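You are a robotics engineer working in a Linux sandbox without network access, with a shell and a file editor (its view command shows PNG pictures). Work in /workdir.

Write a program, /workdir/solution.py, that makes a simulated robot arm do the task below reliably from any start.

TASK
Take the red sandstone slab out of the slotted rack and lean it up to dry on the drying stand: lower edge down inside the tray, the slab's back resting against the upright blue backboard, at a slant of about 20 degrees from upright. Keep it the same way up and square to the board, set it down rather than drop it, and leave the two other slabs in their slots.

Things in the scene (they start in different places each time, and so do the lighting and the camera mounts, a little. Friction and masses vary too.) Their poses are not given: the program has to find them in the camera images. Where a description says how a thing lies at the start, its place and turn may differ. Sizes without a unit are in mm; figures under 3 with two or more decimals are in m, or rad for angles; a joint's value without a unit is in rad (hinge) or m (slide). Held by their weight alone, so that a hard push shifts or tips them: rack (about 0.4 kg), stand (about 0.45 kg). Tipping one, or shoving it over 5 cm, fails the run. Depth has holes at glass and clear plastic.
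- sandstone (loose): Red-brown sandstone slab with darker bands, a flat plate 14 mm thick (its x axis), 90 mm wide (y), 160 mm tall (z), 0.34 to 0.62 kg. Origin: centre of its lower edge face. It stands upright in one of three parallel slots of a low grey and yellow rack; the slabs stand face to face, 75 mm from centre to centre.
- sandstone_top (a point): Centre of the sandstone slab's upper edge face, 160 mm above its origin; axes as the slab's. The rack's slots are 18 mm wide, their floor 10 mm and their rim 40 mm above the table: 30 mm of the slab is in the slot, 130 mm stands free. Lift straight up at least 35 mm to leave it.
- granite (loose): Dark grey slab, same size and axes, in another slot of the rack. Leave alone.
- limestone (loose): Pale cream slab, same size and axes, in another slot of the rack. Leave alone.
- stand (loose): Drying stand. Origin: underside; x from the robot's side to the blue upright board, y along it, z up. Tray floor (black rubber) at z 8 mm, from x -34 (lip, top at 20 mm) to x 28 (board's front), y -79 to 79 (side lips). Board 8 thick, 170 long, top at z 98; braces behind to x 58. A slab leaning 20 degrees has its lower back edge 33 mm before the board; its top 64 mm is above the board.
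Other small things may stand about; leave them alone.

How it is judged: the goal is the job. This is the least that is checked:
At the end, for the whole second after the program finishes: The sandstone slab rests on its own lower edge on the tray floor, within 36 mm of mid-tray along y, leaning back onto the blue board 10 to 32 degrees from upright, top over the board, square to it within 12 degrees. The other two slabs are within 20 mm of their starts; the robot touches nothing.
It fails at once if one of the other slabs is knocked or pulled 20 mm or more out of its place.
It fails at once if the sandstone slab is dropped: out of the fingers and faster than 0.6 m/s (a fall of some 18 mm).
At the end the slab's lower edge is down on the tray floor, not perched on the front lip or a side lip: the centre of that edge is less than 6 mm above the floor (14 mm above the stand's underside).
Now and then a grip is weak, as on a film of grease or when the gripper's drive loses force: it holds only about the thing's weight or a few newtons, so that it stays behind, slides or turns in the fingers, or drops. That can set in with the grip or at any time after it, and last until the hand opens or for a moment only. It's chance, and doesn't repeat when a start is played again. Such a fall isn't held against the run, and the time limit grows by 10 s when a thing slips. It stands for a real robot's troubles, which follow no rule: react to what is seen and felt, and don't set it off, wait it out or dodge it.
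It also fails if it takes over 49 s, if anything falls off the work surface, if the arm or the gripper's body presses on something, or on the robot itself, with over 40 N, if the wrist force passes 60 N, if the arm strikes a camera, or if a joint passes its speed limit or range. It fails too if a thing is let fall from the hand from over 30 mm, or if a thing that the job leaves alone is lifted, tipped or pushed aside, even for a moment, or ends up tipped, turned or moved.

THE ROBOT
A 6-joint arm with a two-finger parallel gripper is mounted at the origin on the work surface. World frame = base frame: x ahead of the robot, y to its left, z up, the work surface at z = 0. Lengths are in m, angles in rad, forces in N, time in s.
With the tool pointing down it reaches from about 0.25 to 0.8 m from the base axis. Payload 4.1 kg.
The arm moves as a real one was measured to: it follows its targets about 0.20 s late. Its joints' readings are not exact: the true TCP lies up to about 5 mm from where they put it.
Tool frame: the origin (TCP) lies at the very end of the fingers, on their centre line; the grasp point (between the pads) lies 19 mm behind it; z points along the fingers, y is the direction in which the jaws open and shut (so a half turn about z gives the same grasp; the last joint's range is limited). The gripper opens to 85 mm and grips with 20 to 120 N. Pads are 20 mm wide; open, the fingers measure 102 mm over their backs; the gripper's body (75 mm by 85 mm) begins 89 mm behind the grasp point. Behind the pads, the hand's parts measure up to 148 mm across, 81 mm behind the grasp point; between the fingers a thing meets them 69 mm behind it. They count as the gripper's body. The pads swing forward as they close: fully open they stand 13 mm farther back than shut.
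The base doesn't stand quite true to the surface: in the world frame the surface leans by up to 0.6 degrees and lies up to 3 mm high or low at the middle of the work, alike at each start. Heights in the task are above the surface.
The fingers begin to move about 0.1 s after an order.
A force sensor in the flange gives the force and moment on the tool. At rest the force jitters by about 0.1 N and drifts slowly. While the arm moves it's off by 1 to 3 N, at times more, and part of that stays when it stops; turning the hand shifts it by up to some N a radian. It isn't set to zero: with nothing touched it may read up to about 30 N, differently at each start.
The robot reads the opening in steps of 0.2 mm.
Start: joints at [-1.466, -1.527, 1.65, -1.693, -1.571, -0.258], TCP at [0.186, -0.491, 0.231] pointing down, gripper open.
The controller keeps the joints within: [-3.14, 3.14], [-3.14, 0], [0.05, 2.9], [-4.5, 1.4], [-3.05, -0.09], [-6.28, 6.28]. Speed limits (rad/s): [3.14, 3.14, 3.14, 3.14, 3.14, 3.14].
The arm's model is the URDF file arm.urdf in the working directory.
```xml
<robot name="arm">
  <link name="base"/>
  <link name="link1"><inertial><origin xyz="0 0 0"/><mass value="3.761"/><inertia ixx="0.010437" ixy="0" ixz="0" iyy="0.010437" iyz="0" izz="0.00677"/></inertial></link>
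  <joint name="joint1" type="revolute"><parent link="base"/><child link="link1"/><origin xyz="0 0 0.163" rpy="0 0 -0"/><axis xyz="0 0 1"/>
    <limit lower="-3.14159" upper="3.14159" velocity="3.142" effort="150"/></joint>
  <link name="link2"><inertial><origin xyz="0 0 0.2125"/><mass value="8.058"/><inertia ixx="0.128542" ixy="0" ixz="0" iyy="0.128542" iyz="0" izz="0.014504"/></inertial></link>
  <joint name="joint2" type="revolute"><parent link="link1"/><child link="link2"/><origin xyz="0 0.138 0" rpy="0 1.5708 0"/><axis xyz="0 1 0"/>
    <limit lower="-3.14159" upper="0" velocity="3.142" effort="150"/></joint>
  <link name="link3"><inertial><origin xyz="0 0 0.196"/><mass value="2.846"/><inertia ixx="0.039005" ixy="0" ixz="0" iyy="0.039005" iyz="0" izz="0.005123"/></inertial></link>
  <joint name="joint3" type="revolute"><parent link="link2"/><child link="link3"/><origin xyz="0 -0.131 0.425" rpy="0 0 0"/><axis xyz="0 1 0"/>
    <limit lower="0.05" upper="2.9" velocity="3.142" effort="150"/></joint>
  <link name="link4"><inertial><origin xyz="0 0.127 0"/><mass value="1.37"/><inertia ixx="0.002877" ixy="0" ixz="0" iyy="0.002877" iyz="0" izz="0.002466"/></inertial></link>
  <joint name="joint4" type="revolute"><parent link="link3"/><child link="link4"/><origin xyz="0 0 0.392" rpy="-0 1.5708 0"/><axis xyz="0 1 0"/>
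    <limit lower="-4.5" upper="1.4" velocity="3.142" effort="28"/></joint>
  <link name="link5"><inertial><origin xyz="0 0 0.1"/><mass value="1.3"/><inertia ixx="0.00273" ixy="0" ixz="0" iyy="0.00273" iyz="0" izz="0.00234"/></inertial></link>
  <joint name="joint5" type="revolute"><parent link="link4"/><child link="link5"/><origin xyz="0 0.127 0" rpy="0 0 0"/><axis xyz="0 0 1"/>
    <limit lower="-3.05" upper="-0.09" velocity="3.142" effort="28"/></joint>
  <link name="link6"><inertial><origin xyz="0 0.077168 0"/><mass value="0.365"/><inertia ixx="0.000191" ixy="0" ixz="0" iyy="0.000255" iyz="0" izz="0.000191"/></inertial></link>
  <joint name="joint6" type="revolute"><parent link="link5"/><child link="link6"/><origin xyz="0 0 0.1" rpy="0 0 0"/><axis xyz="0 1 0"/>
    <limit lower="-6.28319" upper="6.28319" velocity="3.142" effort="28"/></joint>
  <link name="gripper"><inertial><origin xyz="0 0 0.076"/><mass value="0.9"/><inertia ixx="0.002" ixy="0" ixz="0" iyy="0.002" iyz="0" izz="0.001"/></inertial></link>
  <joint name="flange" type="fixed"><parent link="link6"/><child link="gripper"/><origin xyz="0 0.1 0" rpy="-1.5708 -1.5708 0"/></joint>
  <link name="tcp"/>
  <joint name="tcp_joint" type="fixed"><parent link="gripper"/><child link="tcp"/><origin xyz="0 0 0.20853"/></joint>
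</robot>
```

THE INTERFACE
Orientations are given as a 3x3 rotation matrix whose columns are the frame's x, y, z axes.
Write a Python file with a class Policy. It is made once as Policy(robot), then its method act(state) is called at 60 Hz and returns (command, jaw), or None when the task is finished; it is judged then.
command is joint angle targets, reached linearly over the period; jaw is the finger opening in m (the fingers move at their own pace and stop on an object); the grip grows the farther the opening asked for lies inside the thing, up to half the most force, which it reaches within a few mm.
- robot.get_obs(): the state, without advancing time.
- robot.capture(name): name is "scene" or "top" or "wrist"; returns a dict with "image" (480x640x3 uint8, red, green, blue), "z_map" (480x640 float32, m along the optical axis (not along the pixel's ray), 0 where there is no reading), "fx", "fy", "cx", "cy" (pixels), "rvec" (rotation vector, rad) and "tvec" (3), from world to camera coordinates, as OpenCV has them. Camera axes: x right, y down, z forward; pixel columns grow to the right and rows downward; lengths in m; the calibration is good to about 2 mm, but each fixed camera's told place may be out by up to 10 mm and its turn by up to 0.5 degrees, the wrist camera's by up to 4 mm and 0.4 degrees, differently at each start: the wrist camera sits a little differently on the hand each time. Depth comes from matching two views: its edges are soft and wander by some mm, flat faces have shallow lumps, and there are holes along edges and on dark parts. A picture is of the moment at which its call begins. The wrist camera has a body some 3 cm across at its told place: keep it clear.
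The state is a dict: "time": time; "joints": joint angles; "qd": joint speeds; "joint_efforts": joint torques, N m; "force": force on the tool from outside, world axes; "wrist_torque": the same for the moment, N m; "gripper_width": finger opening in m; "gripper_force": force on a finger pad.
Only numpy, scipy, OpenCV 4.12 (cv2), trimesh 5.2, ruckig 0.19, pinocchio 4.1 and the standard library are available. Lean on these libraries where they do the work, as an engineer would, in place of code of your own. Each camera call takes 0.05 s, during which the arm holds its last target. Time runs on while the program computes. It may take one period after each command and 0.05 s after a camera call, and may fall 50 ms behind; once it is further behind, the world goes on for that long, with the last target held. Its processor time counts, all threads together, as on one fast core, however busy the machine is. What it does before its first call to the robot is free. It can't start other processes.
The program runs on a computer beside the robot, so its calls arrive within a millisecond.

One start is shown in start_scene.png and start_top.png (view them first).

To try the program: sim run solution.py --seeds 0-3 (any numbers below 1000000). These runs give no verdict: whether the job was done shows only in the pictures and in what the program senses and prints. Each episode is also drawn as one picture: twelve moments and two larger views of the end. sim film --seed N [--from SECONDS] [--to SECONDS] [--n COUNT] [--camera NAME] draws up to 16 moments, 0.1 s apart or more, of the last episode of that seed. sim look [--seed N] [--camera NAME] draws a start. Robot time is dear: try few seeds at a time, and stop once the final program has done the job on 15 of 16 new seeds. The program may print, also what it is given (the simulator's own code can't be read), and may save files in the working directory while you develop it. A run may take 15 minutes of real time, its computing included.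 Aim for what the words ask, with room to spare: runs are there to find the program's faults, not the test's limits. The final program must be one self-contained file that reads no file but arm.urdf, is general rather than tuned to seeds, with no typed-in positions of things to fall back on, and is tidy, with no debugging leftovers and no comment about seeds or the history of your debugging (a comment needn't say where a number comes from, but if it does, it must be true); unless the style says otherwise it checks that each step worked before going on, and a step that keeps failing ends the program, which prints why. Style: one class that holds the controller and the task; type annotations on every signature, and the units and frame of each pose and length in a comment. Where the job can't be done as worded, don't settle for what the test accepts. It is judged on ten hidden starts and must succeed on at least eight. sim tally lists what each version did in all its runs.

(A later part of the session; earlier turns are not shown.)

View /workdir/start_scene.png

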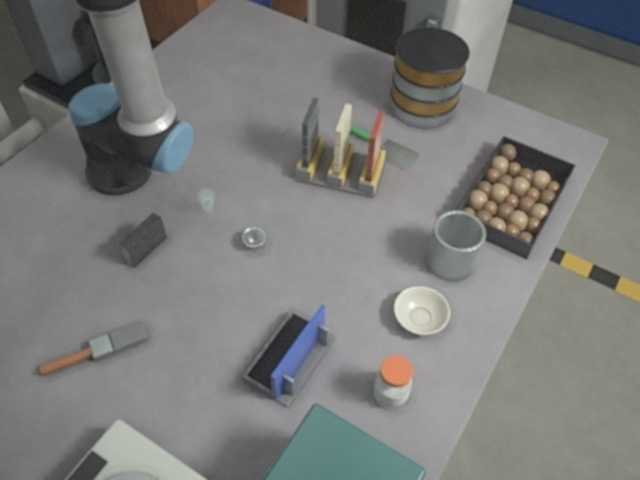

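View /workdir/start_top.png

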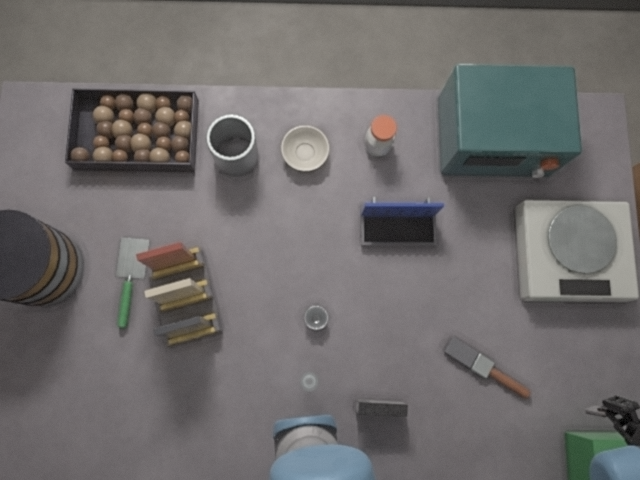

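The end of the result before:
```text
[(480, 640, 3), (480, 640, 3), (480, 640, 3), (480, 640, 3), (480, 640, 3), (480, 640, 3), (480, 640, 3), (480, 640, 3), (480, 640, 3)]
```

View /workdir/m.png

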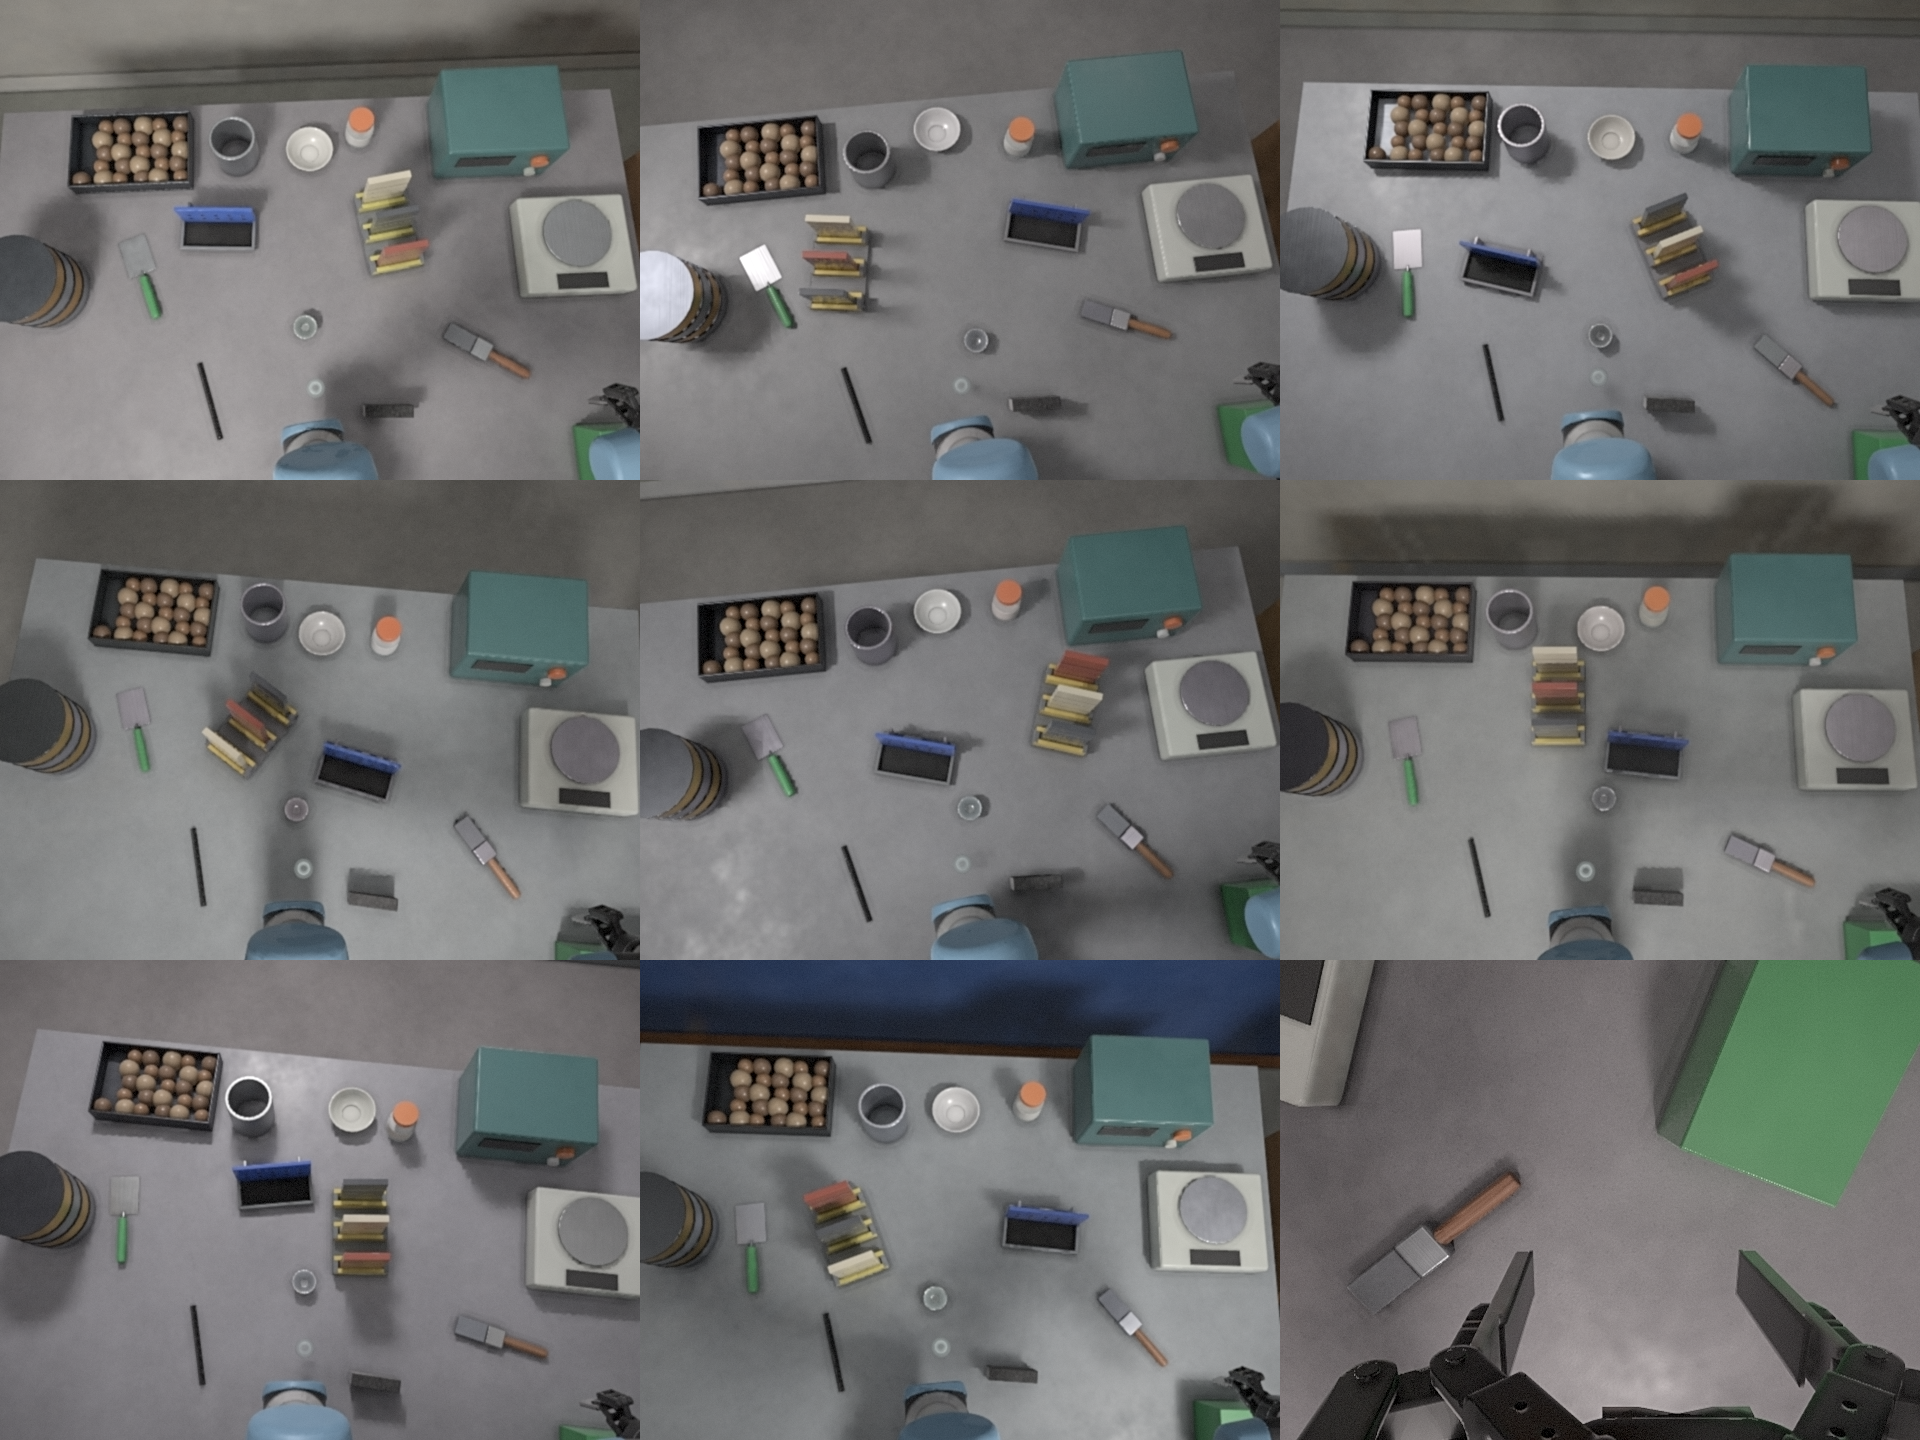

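```bash
cd /workdir; mkdir -p data; cat > grab.py <<'E'
import numpy as np, pickle, time
class Policy:
    def __init__(s, robot): s.r=robot
    def act(s, st):
        d={n:s.r.capture(n) for n in("top","scene","wrist")}; d['st']=st
        f=f"data/start_{time.time_ns()}.pkl"; pickle.dump(d,open(f,'wb')); print(f, st)
        return None
E
sim run grab.py --seeds 0-7; ls data; sim tally
```

```text
seed 0: ran (1.45 s)
  peaks (forces smoothed over 0.04 s; joint_speed as a share of its limit): {'wrist_N': 0.04, 'joint_speed': 0.0}
  printed:
    data/start_1799216759031828239.pkl {'time': 0.0, 'joints': array([-1.466124, -1.527108,  1.649652, -1.693188, -1.5708  , -0.258168]), 'qd': array([ 1.63457308e-03, -9.00370505e-04, -2.87801162e-03, -1.58770391e-03,
           -2.36270955e-03, -1.03723768e-05]), 'joint_efforts': array([ 1.05739219e-01, -2.45286990e+01, -2.30043945e+01, -2.58222684e+00,
           -3.91948208e-03,  1.73879199e-02]), 'force': array([  4.82686017,   9.19634465, -15.39871734]), 'wrist_torque': array([ 0.30567812, -0.01926855,  0.0855716 ]), 'gripper_force': 0.0, 'gripper_width': 0.085505}
seed 1: ran (1.45 s)
  peaks (forces smoothed over 0.04 s; joint_speed as a share of its limit): {'wrist_N': 0.04, 'joint_speed': 0.0}
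  printed:
    data/start_1799216758688729813.pkl {'time': 0.0, 'joints': array([-1.4661  , -1.527084,  1.649604, -1.693224, -1.570788, -0.258084]), 'qd': array([-0.00045916,  0.00057557, -0.00243145, -0.00045361,  0.00346351,
            0.00263144]), 'joint_efforts': array([  0.11513695, -24.58552704, -22.98294559,  -2.575791  ,
             0.04396924,   0.04040978]), 'force': array([ 1.34714271, -8.82481047, -3.97232342]), 'wrist_torque': array([0.03403166, 0.00586709, 0.01664431]), 'gripper_force': 0.0, 'gripper_width': 0.085505}
seed 2: ran (1.45 s)
  peaks (forces smoothed over 0.04 s; joint_speed as a share of its limit): {'wrist_N': 0.04, 'joint_speed': 0.0}
  printed:
    data/start_1799216758437973434.pkl {'time': 0.0, 'joints': array([-1.466052, -1.527084,  1.649628, -1.693188, -1.570824, -0.25806 ]), 'qd': array([-0.00083673, -0.00131479,  0.00207939,  0.00076481,  0.00199644,
           -0.00223667]), 'joint_efforts': array([ 1.05894902e-01, -2.46237275e+01, -2.30060880e+01, -2.58309077e+00,
            1.28248475e-05, -3.11637224e-02]), 'force': array([ -0.36161496,  -3.31538972, -13.23010969]), 'wrist_torque': array([ 0.07862934, -0.19666367,  0.04887182]), 'gripper_force': 0.0, 'gripper_width': 0.085505}
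seed 3: ran (1.45 s)
  peaks (forces smoothed over 0.04 s; joint_speed as a share of its limit): {'wrist_N': 0.04, 'joint_speed': 0.0}
  printed:
    data/start_1799216758392009301.pkl {'time': 0.0, 'joints': array([-1.466088, -1.527084,  1.649592, -1.6932  , -1.570752, -0.258096]), 'qd': array([-0.00133535,  0.00155461,  0.00048537,  0.00136751, -0.00043627,
           -0.00152565]), 'joint_efforts': array([ 6.96234987e-02, -2.46879079e+01, -2.30158512e+01, -2.53447122e+00,
            2.04629648e-02, -6.16154050e-03]), 'force': array([4.35825813, 0.02923351, 0.49833427]), 'wrist_torque': array([-0.01314655, -0.05458397,  0.04320343]), 'gripper_force': 0.0, 'gripper_width': 0.085505}
seed 4: ran (1.45 s)
  peaks (forces smoothed over 0.04 s; joint_speed as a share of its limit): {'wrist_N': 0.04, 'joint_speed': 0.0}
  printed:
    data/start_1799216761717667190.pkl {'time': 0.0, 'joints': array([-1.466088, -1.527084,  1.649616, -1.693176, -1.570788, -0.258108]), 'qd': array([-0.00021037,  0.0007588 , -0.00070717, -0.00167907, -0.00123559,
            0.00070984]), 'joint_efforts': array([ 9.83371335e-02, -2.46573521e+01, -2.30160453e+01, -2.56590506e+00,
           -3.87437597e-02, -2.36616391e-02]), 'force': array([-10.89974957,  -0.95416767,  -3.27256142]), 'wrist_torque': array([-0.04754156,  0.29695812,  0.09100438]), 'gripper_force': 0.0, 'gripper_width': 0.085505}
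seed 5: ran (1.45 s)
  peaks (forces smoothed over 0.04 s; joint_speed as a share of its limit): {'wrist_N': 0.04, 'joint_speed': 0.0}
  printed:
    data/start_1799216761685111737.pkl {'time': 0.0, 'joints': array([-1.466076, -1.52712 ,  1.649604, -1.693248, -1.570776, -0.258144]), 'qd': array([ 9.43257891e-04,  3.23722484e-03, -1.32207191e-03, -3.02993646e-03,
            1.09499690e-03, -5.79770376e-05]), 'joint_efforts': array([ 1.02623761e-01, -2.47367793e+01, -2.30594520e+01, -2.54593079e+00,
           -5.03751166e-02,  2.02291469e-02]), 'force': array([  2.07077811, -10.80449796,  -2.12477582]), 'wrist_torque': array([-0.75134859, -0.08449349, -0.31523656]), 'gripper_force': 0.0, 'gripper_width': 0.085505}
seed 6: ran (1.45 s)
  peaks (forces smoothed over 0.04 s; joint_speed as a share of its limit): {'wrist_N': 0.04, 'joint_speed': 0.0}
  printed:
    data/start_1799216762087261774.pkl {'time': 0.0, 'joints': array([-1.466124, -1.52712 ,  1.649604, -1.693212, -1.570836, -0.25806 ]), 'qd': array([-0.00151623,  0.00265225,  0.00037707, -0.00191813, -0.00080813,
            0.00093572]), 'joint_efforts': array([ 8.48612940e-02, -2.46619261e+01, -2.30089554e+01, -2.52529309e+00,
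            4.14876771e-02,  1.94316506e-02]), 'force': array([-4.76708269, 12.26370716,  1.35848667]), 'wrist_torque': array([ 0.37742946,  0.17744473, -0.36192236]), 'gripper_force': 0.0, 'gripper_width': 0.085505}
seed 7: ran (1.45 s)
  peaks (forces smoothed over 0.04 s; joint_speed as a share of its limit): {'wrist_N': 0.04, 'joint_speed': 0.0}
  printed:
    data/start_1799216762079453459.pkl {'time': 0.0, 'joints': array([-1.466112, -1.527084,  1.649604, -1.69326 , -1.570788, -0.258132]), 'qd': array([-1.08681002e-03,  1.56213199e-04,  3.13996628e-04, -5.49253543e-05,
            2.67240632e-03, -1.76050893e-03]), 'joint_efforts': array([  0.09721185, -24.6130657 , -23.04408116,  -2.4839639 ,
            -0.03319351,  -0.06021471]), 'force': array([ 2.58245808, -8.60817043,  0.94357438]), 'wrist_torque': array([-0.19264069, -0.07409502, -0.0934058 ]), 'gripper_force': 0.0, 'gripper_width': 0.085505}
8 run
start_1799216758392009301.pkl
start_1799216758437973434.pkl
start_1799216758688729813.pkl
start_1799216759031828239.pkl
start_1799216761685111737.pkl
start_1799216761717667190.pkl
start_1799216762079453459.pkl
start_1799216762087261774.pkl
version 1, grab.py: 8 runs, on seeds 0-7; peak wrist force 0 N, highest fall 0 mm, largest shift of a thing to be left alone 0 mm
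The program as it stands hasn't run.
```

```bash
cd /workdir; cat > dev.py <<'E'
import numpy as np, pickle, glob, cv2, pinocchio as pin
np.set_printoptions(precision=4,suppress=True,linewidth=160)
m=pin.buildModelFromUrdf('arm.urdf'); dd=m.createData(); fid=m.getFrameId('tcp')
def fk(q):
    pin.framesForwardKinematics(m,dd,np.array(q)); return dd.oMf[fid].homogeneous.copy()
def camT(c):
    R=cv2.Rodrigues(np.array(c['rvec'],float))[0]; T=np.eye(4); T[:3,:3]=R.T; T[:3,3]=-R.T@np.ravel(c['tvec']); return T
def cloud(c):
    v,u=np.mgrid[:480,:640]; z=c['z_map']; P=np.stack([(u-c['cx'])/c['fx']*z,(v-c['cy'])/c['fy']*z,z],-1); T=camT(c)
    return P@T[:3,:3].T+T[:3,3]
def hm(c,lo=-.01,hi=.25):
    P=cloud(c); h=cv2.applyColorMap(np.clip((P[...,2]-lo)/(hi-lo)*255,0,255).astype(np.uint8),cv2.COLORMAP_TURBO); h[c['z_map']==0]=0; return h
E
python -c "
from dev import *
rows=[]
for i,f in enumerate(sorted(glob.glob('data/start*'))):
    d=pickle.load(open(f,'rb'))
    if i<2:
      for n in ('top','scene','wrist'): print(n,[d[n][k] for k in('fx','fy','cx','cy')],'\n',camT(d[n]))
      print(fk(d['st']['joints']))
    print(np.linalg.inv(fk(d['st']['joints']))@camT(d['wrist']))
    if i in(1,3): rows+=[np.hstack([d[n]['image'][...,::-1] for n in ('top','scene','wrist')]),np.hstack([hm(d[n]) for n in ('top','scene','wrist')])]
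cv2.imwrite('m.png',np.vstack(rows))
"
```

View /workdir/m.png

```text
top [557.4274568034915, 557.4274568034915, 311.56574817940066, 248.35662166751078] 
 [[ 0.0232 -0.9843  0.1752  0.3234]
 [-0.9997 -0.0213  0.0126  0.0079]
 [-0.0086 -0.1755 -0.9844  1.2693]
 [ 0.      0.      0.      1.    ]]
scene [631.9806082751065, 631.9806082751065, 317.75377235321184, 240.02750275382434] 
 [[ 0.8639  0.3927 -0.3155  0.94  ]
 [ 0.5037 -0.6817  0.5307 -0.6643]
 [-0.0067 -0.6174 -0.7867  1.0897]
 [ 0.      0.      0.      1.    ]]
wrist [445.61943498914553, 445.61943498914553, 315.73756566151064, 241.12948603390953] 
 [[-0.9348 -0.3448 -0.0859  0.2305]
 [-0.3553  0.9064  0.2286 -0.5524]
 [-0.001   0.2442 -0.9697  0.4207]
 [ 0.      0.      0.      1.    ]]
[[ 0.3549 -0.9349  0.      0.1863]
 [-0.9349 -0.3549  0.0001 -0.4908]
 [-0.0001 -0.0001 -1.      0.2311]
 [ 0.      0.      0.      1.    ]]
[[ 0.0004 -0.9697 -0.2441  0.0732]
 [ 1.      0.0006 -0.0008 -0.0194]
 [ 0.0009 -0.2441  0.9697 -0.1896]
 [ 0.      0.      0.      1.    ]]
top [557.4274568034915, 557.4274568034915, 311.56574817940066, 248.35662166751078] 
 [[-0.1047 -0.9728  0.2068  0.3109]
 [-0.9945  0.1029 -0.0192  0.0245]
 [-0.0026 -0.2076 -0.9782  1.2694]
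 [ 0.      0.      0.      1.    ]]
scene [631.9806082751065, 631.9806082751065, 317.75377235321184, 240.02750275382434] 
 [[ 0.8684  0.3812 -0.3172  0.9394]
 [ 0.4956 -0.689   0.5288 -0.6498]
 [-0.0169 -0.6164 -0.7872  1.0882]
 [ 0.      0.      0.      1.    ]]
wrist [445.61943498914553, 445.61943498914553, 315.73756566151064, 241.12948603390953] 
 [[-0.9348 -0.3448 -0.0859  0.2304]
 [-0.3553  0.9064  0.2286 -0.5524]
 [-0.001   0.2442 -0.9697  0.4207]
 [ 0.      0.      0.      1.    ]]
[[ 0.3549 -0.9349 -0.      0.1863]
 [-0.9349 -0.3549  0.0002 -0.4908]
 [-0.0002 -0.     -1.      0.2311]
 [ 0.      0.      0.      1.    ]]
[[ 0.0004 -0.9698 -0.2441  0.0732]
 [ 1.      0.0007 -0.0009 -0.0194]
 [ 0.001  -0.2441  0.9698 -0.1896]
 [ 0.      0.      0.      1.    ]]
[[ 0.0005 -0.9697 -0.2441  0.0732]
 [ 1.      0.0007 -0.0008 -0.0194]
 [ 0.001  -0.2441  0.9697 -0.1896]
 [ 0.      0.      0.      1.    ]]
[[ 0.0004 -0.9698 -0.2441  0.0733]
 [ 1.      0.0006 -0.0008 -0.0194]
 [ 0.001  -0.2441  0.9698 -0.1896]
 [ 0.      0.      0.      1.    ]]
[[ 0.0004 -0.9697 -0.2442  0.0732]
 [ 1.      0.0006 -0.0009 -0.0194]
 [ 0.001  -0.2442  0.9697 -0.1896]
 [ 0.      0.      0.      1.    ]]
[[ 0.0004 -0.9698 -0.2441  0.0732]
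 [ 1.      0.0006 -0.0008 -0.0194]
 [ 0.001  -0.2441  0.9698 -0.1896]
 [ 0.      0.      0.      1.    ]]
[[ 0.0004 -0.9697 -0.2442  0.0732]
 [ 1.      0.0006 -0.0008 -0.0194]
 [ 0.001  -0.2442  0.9697 -0.1896]
 [ 0.      0.      0.      1.    ]]
[[ 0.0005 -0.9697 -0.2441  0.0732]
 [ 1.      0.0007 -0.0009 -0.0194]
 [ 0.001  -0.2441  0.9697 -0.1896]
 [ 0.      0.      0.      1.    ]]
```

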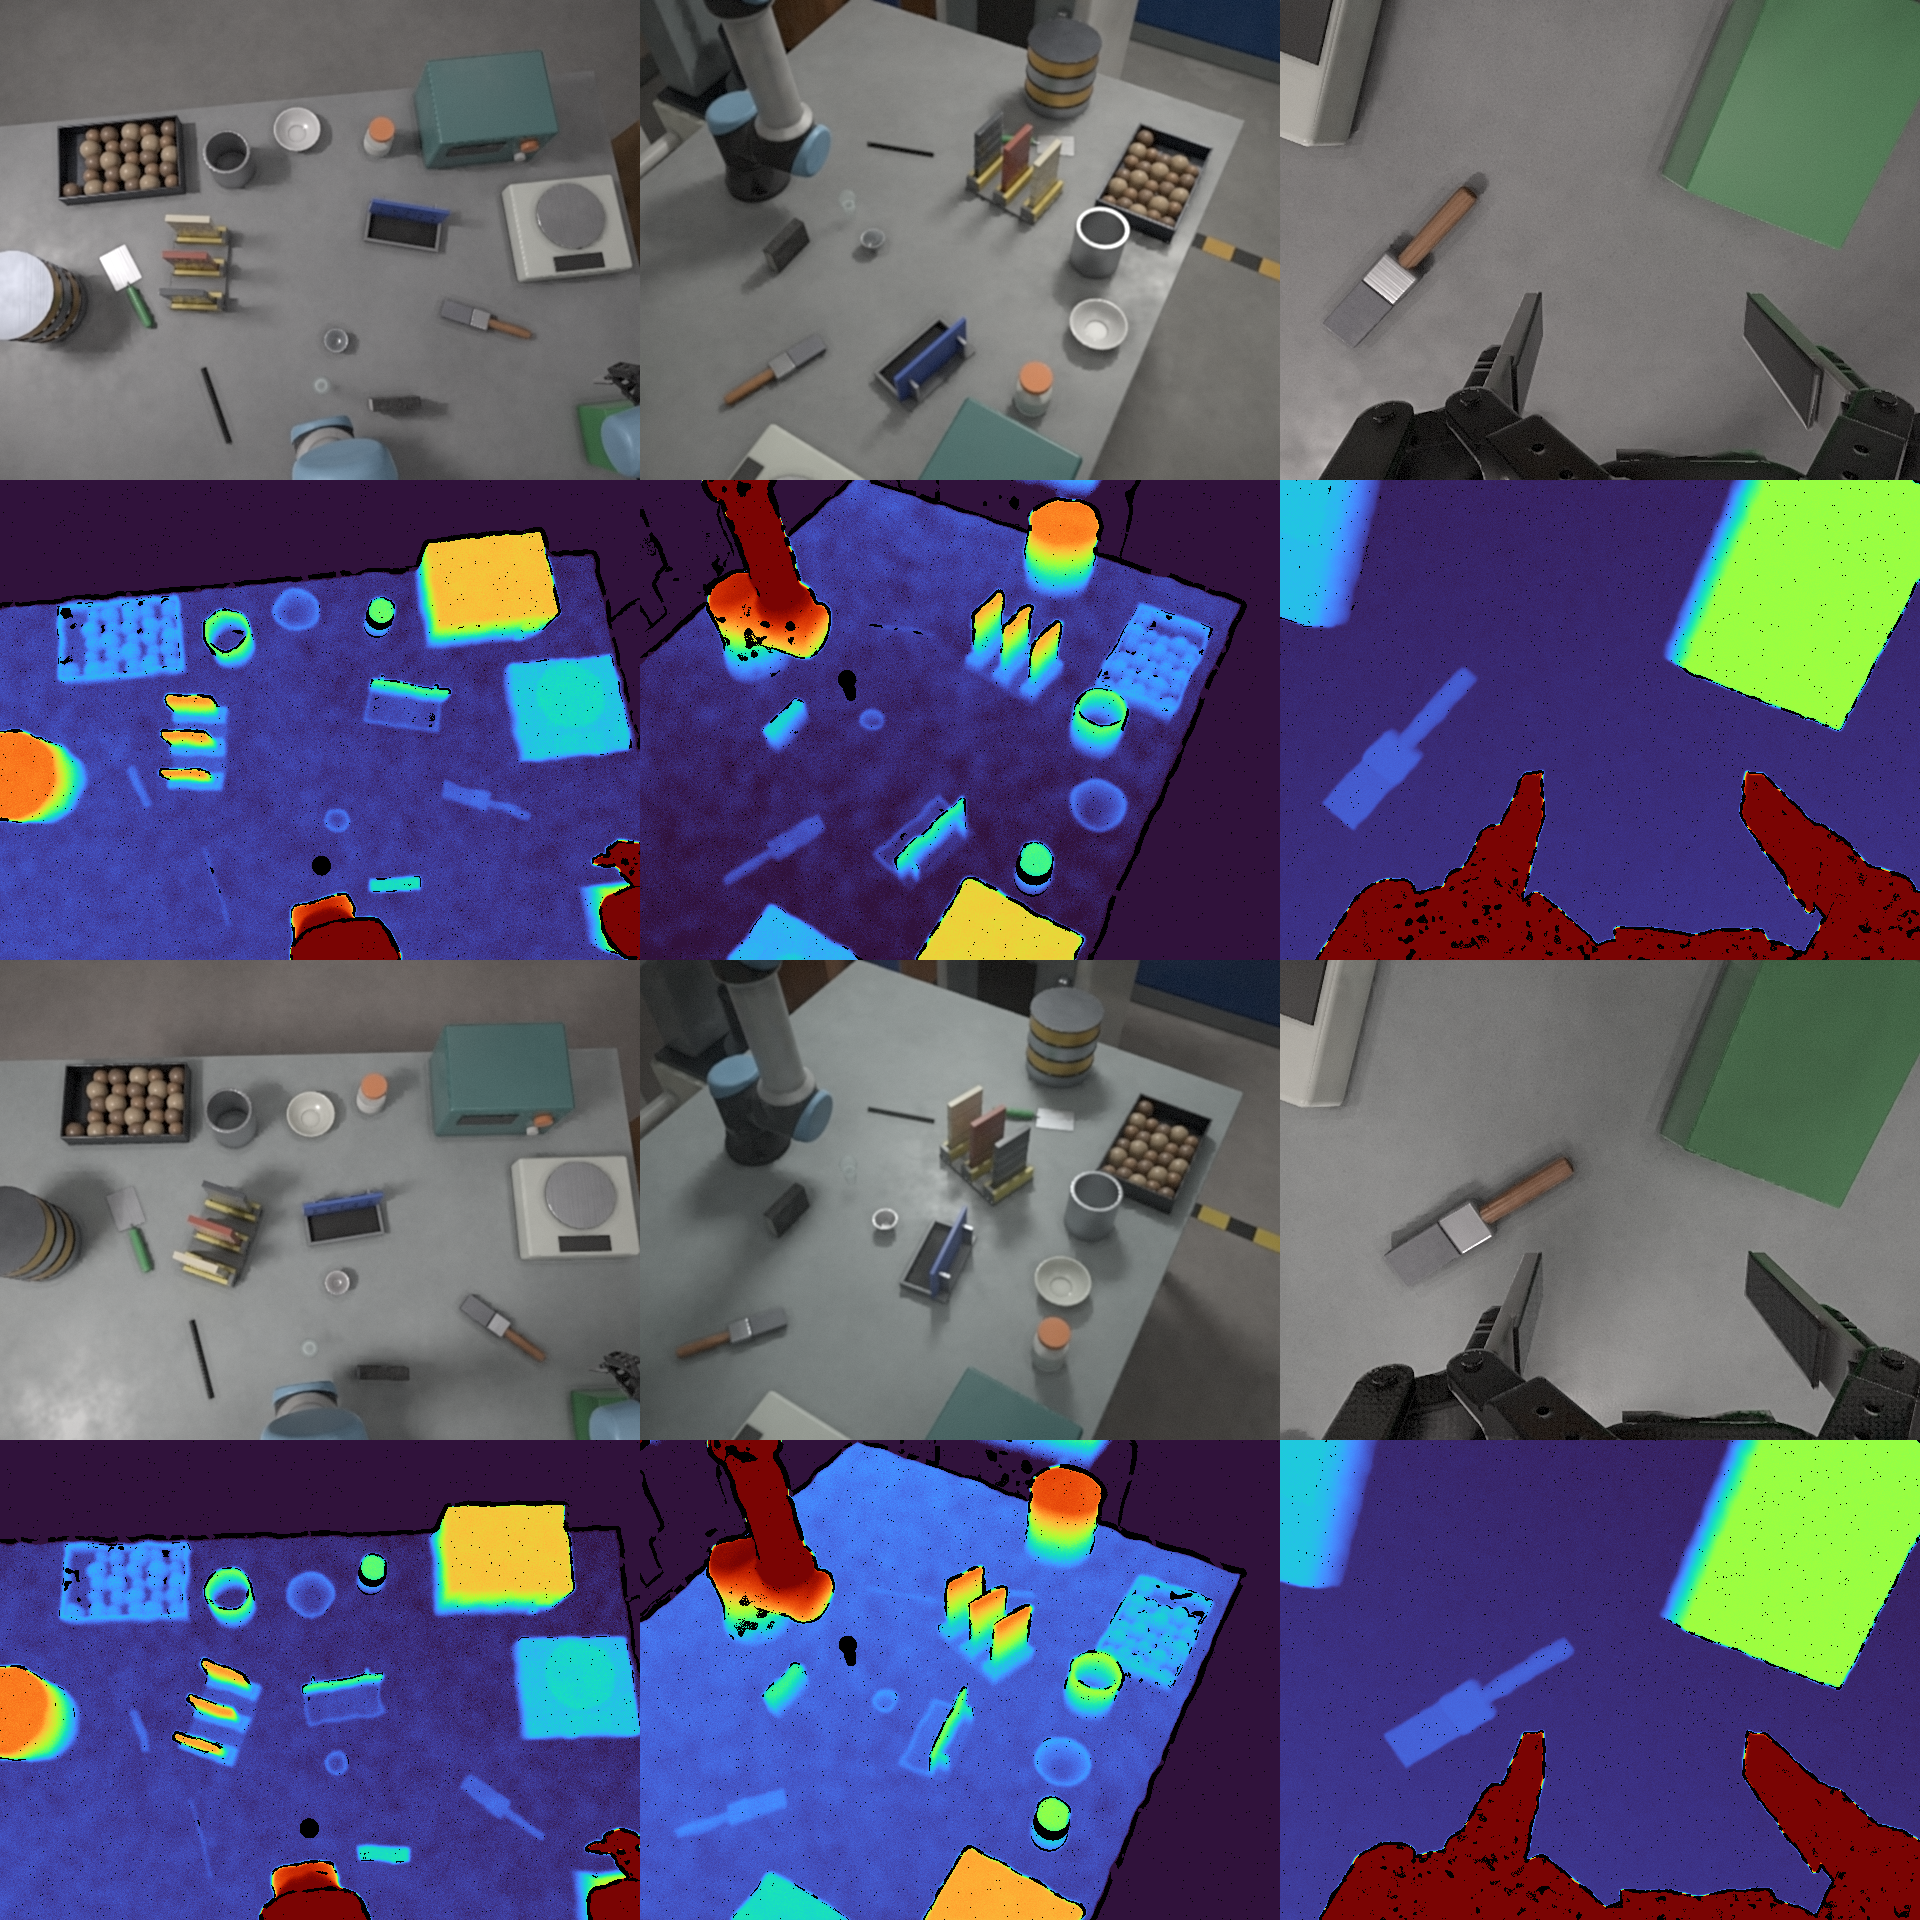

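```bash
cd /workdir; cat > t1.py <<'E'
from dev import *
rows=[]
for i,f in enumerate(sorted(glob.glob('data/start*'))):
    d=pickle.load(open(f,'rb')); c=d['wrist']
    T=np.linalg.inv(fk(d['st']['joints'])); P=cloud(c)@T[:3,:3].T+T[:3,3]
    ok=(c['z_map']>0)&(P[...,2]<0.01); p=P[ok]*1000
    def plot(a,b):
        im=np.zeros((480,640,3),np.uint8); im[::40]=60; im[:,::40]=60; im[400]=im[:,320]=130
        u=(a*4+320).astype(int); v=(b*4+400).astype(int); k=(u>=0)&(u<640)&(v>=0)&(v<480); im[v[k],u[k]]=255; return im
    if i<3: rows.append(np.hstack([plot(p[:,1],p[:,2]),plot(p[:,0],p[:,2]),plot(p[p[:,2]>-40][:,1],p[p[:,2]>-40][:,0]-40)]))
    W=cloud(c); k=(c['z_map']>0)&(abs(W[...,2])<.012); w=W[k]; co=np.linalg.lstsq(np.c_[w[:,:2]-[.2,-.5],np.ones(len(w))],w[:,2],rcond=None)[0]
    o=[]
    for s in(-1,1):
        q=p[(p[:,1]*s>25)&(p[:,2]>-42)]; o+=[np.percentile(q[:,1]*s,20),np.median(q[:,1]*s),np.percentile(q[:,0],85),np.percentile(q[:,2],98)]
    print(np.array(o).round(1),co)
cv2.imwrite('m.png',np.vstack(rows))
for f in sorted(glob.glob('data/start*')):
    c=pickle.load(open(f,'rb'))['top']; W=cloud(c); ok=c['z_map']>0
    k=ok&(abs(W[...,2])<.03); w=W[k][::20]; A=np.c_[w[:,:2],np.ones(len(w))]; g=np.ones(len(w),bool)
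    for t in(.01,.006,.004,.004):
        co=np.linalg.lstsq(A[g],w[g,2],rcond=None)[0]; g=abs(A@co-w[:,2])<t
    H=W[...,2]-W[...,:2]@co[:2]-co[2]; im=c['image'].astype(float)
    print(co)
    for name,mask in(('tall',ok&(H>.135)&(H<.2)),('blue',ok&(H>.06)&(H<.12)&(im[...,2]>1.4*im[...,0])&(im[...,2]>1.3*im[...,1]))):
      n,l=cv2.connectedComponents(mask.astype(np.uint8))
      for j in range(1,n):
        k=l==j
        if k.sum()>50:
            r=cv2.minAreaRect(W[k][:,:2].astype(np.float32)); print('  ',name,k.sum(),np.round(r[0],3),np.round(r[1],3),round(r[2]),np.median(im[k],0),np.percentile(H[k],90).round(3))
E
python t1.py
```

View /workdir/m.png

```text
[43.1 44.4 10.5  3.6 42.7 43.1  9.5 -2.3] [-0.0007  0.0149 -0.0014]
[42.6 43.8  7.3  3.1 42.8 43.2  6.9 -4. ] [-0.0054  0.011  -0.0017]
[45.5 46.5  8.3  0.1 39.4 39.8  8.3 -1.2] [-0.002   0.0145 -0.0008]
[41.8 43.5  7.8  4.2 43.5 43.9  7.5 -3.2] [ 0.0016  0.0153 -0.001 ]
[41.9 43.2 13.1  2.1 43.1 43.5 12.3 -4. ] [-0.0031  0.0119 -0.0031]
[43.  44.2 11.   2.  42.3 42.7 10.8  0.6] [-0.0021  0.0147 -0.0049]
[44.1 45.   9.7 -2.1 41.  41.4  9.7 -1.6] [-0.0056  0.0154  0.    ]
[42.  43.3  9.8 -0.9 43.6 43.9  9.3 -0. ] [-0.0018  0.0149 -0.0006]
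[-0.0083 -0.001   0.0141]
   tall 10980 [ 0.831 -0.426] [0.212 0.267] 0 [68. 95. 94.] 0.162
   tall 359 [ 0.616 -0.129] [0.02  0.093] 22 [76. 77. 78.] 0.168
   tall 5418 [0.511 0.581] [0.182 0.152] 11 [85. 86. 88.] 0.182
   tall 355 [ 0.547 -0.156] [0.018 0.097] 20 [181. 173. 156.] 0.169
   tall 308 [ 0.476 -0.187] [0.015 0.096] 27 [128.  82.  72.] 0.17
   tall 158 [ 0.194 -0.031] [0.061 0.022] 46 [64.  74.5 82. ] 0.198
   tall 139 [0.181 0.061] [0.023 0.063] 61 [105. 109. 121.] 0.198
   blue 363 [0.52  0.219] [0.158 0.015] 79 [ 58.  69. 104.] 0.092
[-0.0028  0.0062  0.0057]
   tall 10252 [ 0.843 -0.423] [0.21  0.269] 1 [ 80. 103. 103.] 0.163
   tall 439 [0.633 0.251] [0.099 0.024] 80 [169. 160. 146.] 0.171
   tall 395 [0.559 0.263] [0.097 0.021] 80 [146. 100.  93.] 0.171
   tall 4480 [0.516 0.569] [0.181 0.111] 2 [207. 209. 221.] 0.183
   tall 308 [0.482 0.27 ] [0.095 0.015] 82 [102.  100.   99.5] 0.171
   tall 133 [ 0.201 -0.025] [0.063 0.021] 45 [65. 78. 87.] 0.198
   tall 163 [0.185 0.07 ] [0.023 0.064] 62 [119. 140. 154.] 0.197
   blue 624 [ 0.632 -0.227] [0.172 0.022] 74 [48.  58.  98.5] 0.094
[-0.0083  0.0125  0.0023]
   tall 10416 [ 0.823 -0.407] [0.21  0.269] 1 [ 85. 115. 113.] 0.162
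   tall 416 [ 0.677 -0.151] [0.024 0.092] 3 [192.5 184.5 166.5] 0.169
   tall 423 [ 0.602 -0.158] [0.022 0.091] 11 [102. 102. 101.] 0.168
   tall 4623 [0.499 0.586] [0.18  0.121] 1 [75. 78. 80.] 0.182
   tall 373 [ 0.528 -0.174] [0.02  0.094] 9 [157. 106.  94.] 0.171
   tall 154 [ 0.186 -0.013] [0.054 0.017] 44 [ 74.   90.5 100.5] 0.197
   tall 152 [0.175 0.077] [0.022 0.065] 53 [128.  144.  156.5] 0.198
   blue 558 [0.646 0.235] [0.173 0.023] 87 [ 87. 110. 172.] 0.093
[-0.0082  0.0064  0.0073]
   tall 10807 [ 0.836 -0.425] [0.27  0.208] 89 [73. 99. 98.] 0.162
   tall 377 [0.584 0.177] [0.095 0.02 ] 70 [94. 95. 95.] 0.171
   tall 3960 [0.521 0.567] [0.185 0.109] 6 [83. 83. 84.] 0.183
   tall 365 [0.511 0.201] [0.093 0.019] 71 [156.  99.  89.] 0.17
   tall 312 [0.441 0.227] [0.09  0.016] 70 [209. 200. 178.] 0.17
   tall 146 [ 0.195 -0.025] [0.062 0.016] 42 [62.5 70.5 78.5] 0.197
   tall 160 [0.187 0.068] [0.026 0.069] 55 [122.5 141.  156. ] 0.199
   blue 508 [ 0.571 -0.069] [0.017 0.172] 7 [ 68.  80. 126.] 0.094
[-0.007   0.0056 -0.004 ]
   tall 10517 [ 0.827 -0.427] [0.272 0.213] 88 [66. 94. 93.] 0.163
   tall 419 [ 0.648 -0.289] [0.087 0.026] 70 [117.  71.  61.] 0.17
   tall 472 [ 0.575 -0.265] [0.094 0.025] 71 [155.  149.  133.5] 0.17
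   tall 435 [ 0.505 -0.24 ] [0.09  0.023] 73 [80. 82. 84.] 0.171
   tall 4511 [0.509 0.567] [0.11  0.178] 90 [92. 91. 93.] 0.183
   tall 116 [ 0.192 -0.027] [0.05  0.018] 37 [67. 79. 87.] 0.198
   tall 141 [0.187 0.062] [0.023 0.061] 53 [108. 123. 135.] 0.198
   blue 487 [0.528 0.083] [0.172 0.021] 74 [ 79.  94. 141.] 0.094
[-0.0099  0.005  -0.0015]
   tall 10591 [ 0.822 -0.424] [0.213 0.271] 1 [ 79. 108. 106.] 0.163
   tall 352 [0.619 0.118] [0.095 0.02 ] 54 [68.5 68.  70. ] 0.17
   tall 5204 [0.511 0.583] [0.191 0.137] 15 [56. 57. 57.] 0.183
   tall 309 [0.554 0.157] [0.095 0.018] 57 [124.  80.  70.] 0.17
   tall 262 [0.492 0.2  ] [0.096 0.014] 56 [190. 180. 160.] 0.168
   tall 137 [ 0.189 -0.021] [0.056 0.021] 49 [75. 88. 97.] 0.198
   tall 127 [0.173 0.072] [0.018 0.056] 71 [77. 90. 99.] 0.198
   blue 494 [ 0.503 -0.092] [0.164 0.019] 78 [ 60.5  75.  118. ] 0.094
[-0.0006  0.0037 -0.0008]
   tall 10917 [ 0.833 -0.423] [0.21  0.269] 0 [ 82. 110. 110.] 0.163
   tall 5240 [0.508 0.583] [0.184 0.142] 12 [55. 55. 58.] 0.183
   tall 411 [ 0.601 -0.081] [0.023 0.091] 4 [74. 72. 67.] 0.17
   tall 388 [ 0.525 -0.087] [0.02  0.086] 6 [179. 167. 152.] 0.171
   tall 374 [ 0.449 -0.098] [0.019 0.09 ] 8 [139.  90.  82.] 0.17
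   tall 124 [0.18  0.065] [0.02  0.054] 61 [ 94.5 109.5 122.5] 0.198
   tall 145 [ 0.192 -0.028] [0.055 0.019] 47 [69. 76. 82.] 0.198
   blue 596 [0.635 0.12 ] [0.022 0.166] 11 [36.  49.  92.5] 0.094
[-0.0051 -0.0022  0.0089]
   tall 11099 [ 0.83  -0.421] [0.209 0.271] 1 [73. 99. 98.] 0.162
   tall 397 [0.701 0.076] [0.023 0.085] 5 [171. 162. 146.] 0.169
   tall 417 [0.629 0.077] [0.023 0.086] 3 [132.  88.  79.] 0.169
   tall 4141 [0.503 0.56 ] [0.182 0.104] 4 [47. 45. 48.] 0.182
   tall 412 [0.552 0.073] [0.02 0.09] 3 [92. 91. 92.] 0.169
   tall 395 [0.175 0.014] [0.055 0.12 ] 6 [71. 84. 92.] 0.198
   blue 484 [ 0.538 -0.122] [0.165 0.017] 85 [ 61.5  69.  100. ] 0.094
```

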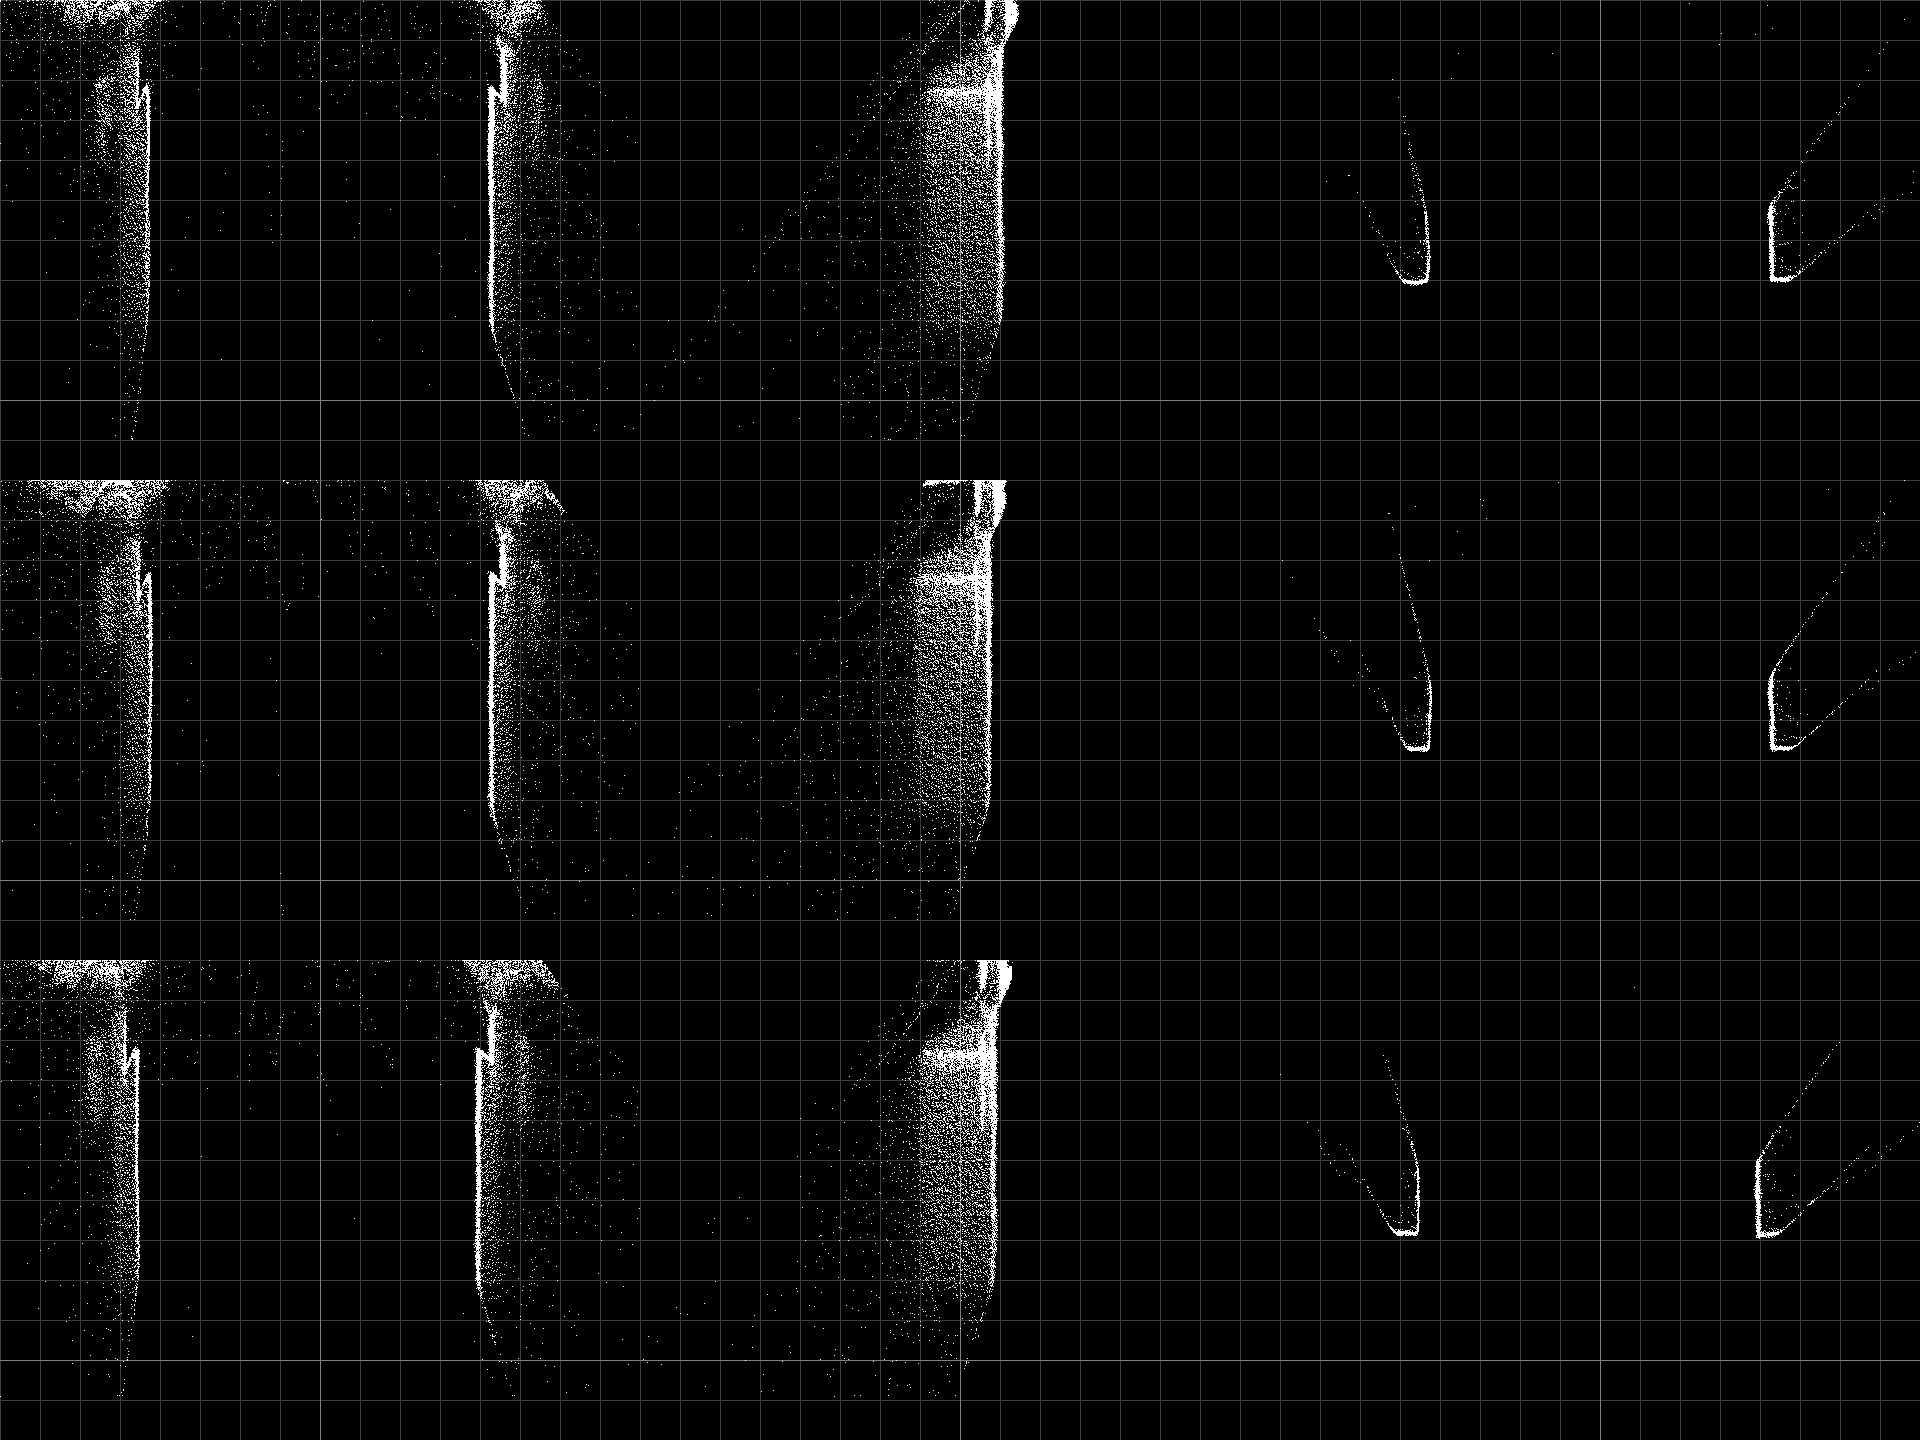

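```bash
cd /workdir; cat > probe.py <<'E'
import numpy as np, pickle, time, cv2, pinocchio as pin
from scipy.spatial.transform import Rotation as Rot
m=pin.buildModelFromUrdf('arm.urdf'); dd=m.createData(); fid=m.getFrameId('tcp')
def fk(q):
    pin.framesForwardKinematics(m,dd,np.array(q)); return dd.oMf[fid].homogeneous.copy()
def ik(T,q):
    q=q.copy()
    for _ in range(20):
        e=pin.log6(pin.SE3(fk(q)).actInv(pin.SE3(T))).vector
        if abs(e).max()<1e-6: break
        q+=np.linalg.solve(pin.computeFrameJacobian(m,dd,q,fid),e)
    return q
def cloud(c):
    R=cv2.Rodrigues(np.array(c['rvec'],float))[0]
    v,u=np.mgrid[:480,:640]; z=c['z_map']; P=np.stack([(u-c['cx'])/c['fx']*z,(v-c['cy'])/c['fy']*z,z],-1)
    return (P-np.ravel(c['tvec']))@R
def hand(p,yaw):
    c,s=np.cos(yaw),np.sin(yaw); T=np.eye(4); T[:3,:3]=np.array([[s,-c,0],[-c,-s,0],[0,0,-1]]).T; T[:3,3]=p; return T
def line(p):
    c=p.mean(0); n=np.linalg.svd(p-c,full_matrices=False)[2][1]; n*=np.sign(n@c); return c,np.arctan2(n[1],n[0])
class Policy:
    def __init__(s,r): s.r=r; s.g=s.run(); s.jaw=.085; s.log=[]; s.caps=[]
    def act(s,st):
        s.st=st
        if not hasattr(s,'q'): s.q=np.array(st['joints'])
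        try: next(s.g)
        except StopIteration:
            pickle.dump((s.log,s.caps),open(f'data/probe_{time.time_ns()}.pkl','wb')); return None
        s.log.append((st,s.q.copy(),s.jaw)); return s.q,s.jaw
    def cap(s,n,tag):
        st=s.r.get_obs(); c=s.r.capture(n); c['st']=st; c['tag']=tag; s.caps.append(c); return c
    def wait(s,t):
        for _ in range(int(t*60)): yield
    def move(s,T,t,w=.6,watch=False):
        A=fk(s.q); rv=Rot.from_matrix(A[:3,:3].T@T[:3,:3]).as_rotvec(); t0=s.st['time']; u=0
        while u<1:
            if watch: s.cap('wrist','watch')
            u=min(1,(s.r.get_obs()['time']+1/60-t0)/t); k=u**3*(10-15*u+6*u*u); X=A.copy(); X[:3,3]+=k*(T[:3,3]-A[:3,3]); X[:3,:3]=A[:3,:3]@Rot.from_rotvec(k*rv).as_matrix()
            s.q=ik(X,s.q); yield
        yield from s.wait(w)
    def run(s):
        c=s.cap('top','top'); W=cloud(c); im=c['image'].astype(float); ok=c['z_map']>0
        s.cap('wrist','start')
        def big(k):
            n,l,st,_=cv2.connectedComponentsWithStats(k.astype(np.uint8)); return W[l==1+st[1:,4].argmax()]
        ws=ok&(abs(W[...,1])<.4)&(W[...,0]>.3)&(W[...,0]<.75)
        pr,yr=line(big(ws&(W[...,2]>.14)&(im[...,0]>1.3*im[...,1]))[:,:2])
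        pb,yb=line(big(ws&(W[...,2]>.06)&(im[...,2]>1.4*im[...,0])&(im[...,2]>1.3*im[...,1]))[:,:2])
        T=hand([*pb,.24],yb); T[:3,3]+=T[:3,:3]@[-.05,.09,0]
        yield from s.move(T,2); s.cap('wrist','stand')
        T=hand([*pr,.24],yr); T[:3,3]+=T[:3,:3]@[-.04,.019,0]
        yield from s.move(T,1.5); c=s.cap('wrist','slab'); W=cloud(c); im=c['image'].astype(float)
        k=(c['z_map']>0)&(W[...,2]>.14)&(W[...,2]<.19)&(im[...,0]>1.3*im[...,1])&(np.linalg.norm(W[...,:2]-pr,axis=-1)<.08); p=W[k]; z=np.percentile(p[:,2],70); p=p[p[:,2]>z-.004]
        pr,yr=line(p[:,:2]); print(pr,yr,z)
        s.jaw=.04
        yield from s.move(hand([*pr,z+.02],yr),.7); s.cap('wrist','above')
        yield from s.move(hand([*pr,z-.068],yr),1); s.cap('wrist','around')
        s.jaw=0; yield from s.wait(.9); s.cap('wrist','grip')
        yield from s.move(hand([*pr,z-.068+.044],yr),1); s.cap('wrist','lifted')
        T=fk(s.q); T2=T.copy(); T2[:3,3]+=T[:3,0]*.12*np.sign(-T[1,0]*T[1,3])
        yield from s.move(T2,1.5,watch=True); s.cap('wrist','out')
        yield from s.move(T,1.5); s.cap('wrist','back')
        yield from s.move(hand([*pr,z-.068+.001],yr),1)
        s.jaw=.02; yield from s.wait(.5); s.cap('wrist','loose')
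        yield from s.move(hand([*pr,z-.04],yr),.5); s.cap('wrist','loose40')
        yield from s.move(hand([*pr,z-.02],yr),.5); s.cap('wrist','loose20')
E
time sim run probe.py --seeds 1-2; ls pics
```

```text
seed 1: stopped at 18.78 s: the program stopped with an error, or used up its computing time (18.78 s)
  peaks (forces smoothed over 0.04 s; joint_speed as a share of its limit): {'wrist_N': 6.25, 'joint_speed': 0.77}
  printed:
    Traceback (most recent call last):
      File "/workdir/probe.py", line 26, in act
        try: next(s.g)
             ~~~~^^^^^
    StopIteration
    
    During handling of the above exception, another exception occurred:
    
    Traceback (most recent call last):
      File "/workdir/probe.py", line 28, in act
        pickle.dump((s.log,s.caps),open(f'data/probe_{time.time_ns()}.pkl','wb')); return None
        ~~~~~~~~~~~^^^^^^^^^^^^^^^^^^^^^^^^^^^^^^^^^^^^^^^^^^^^^^^^^^^^^^^^^^^^^^
    OSError: [Errno 27] File too large
    [ 0.53580644 -0.18297705] 0.16238795751511284 0.1680020338135746
seed 2: stopped at 18.78 s: the program stopped with an error, or used up its computing time (18.78 s)
  peaks (forces smoothed over 0.04 s; joint_speed as a share of its limit): {'wrist_N': 6.59, 'joint_speed': 0.48}
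  printed:
    Traceback (most recent call last):
      File "/workdir/probe.py", line 26, in act
        try: next(s.g)
             ~~~~^^^^^
    StopIteration
    
    During handling of the above exception, another exception occurred:
    
    Traceback (most recent call last):
      File "/workdir/probe.py", line 28, in act
        pickle.dump((s.log,s.caps),open(f'data/probe_{time.time_ns()}.pkl','wb')); return None
        ~~~~~~~~~~~^^^^^^^^^^^^^^^^^^^^^^^^^^^^^^^^^^^^^^^^^^^^^^^^^^^^^^^^^^^^^^
    OSError: [Errno 27] File too large
    [0.54464049 0.25766949] -0.1411608344962622 0.1692858421563059
seed 1 drawn, picture: /workdir/pics/film_10_1.png
seed 2 drawn, picture: /workdir/pics/film_10_2.png
2 run
film_10_1.png
film_10_2.png
look_1.png
look_2.png
look_3.png
look_4.png
look_5.png
look_6.png
look_7.png
look_8.png
look_9.png

real	0m34.805s
user	0m0.032s
sys	0m0.008s
```

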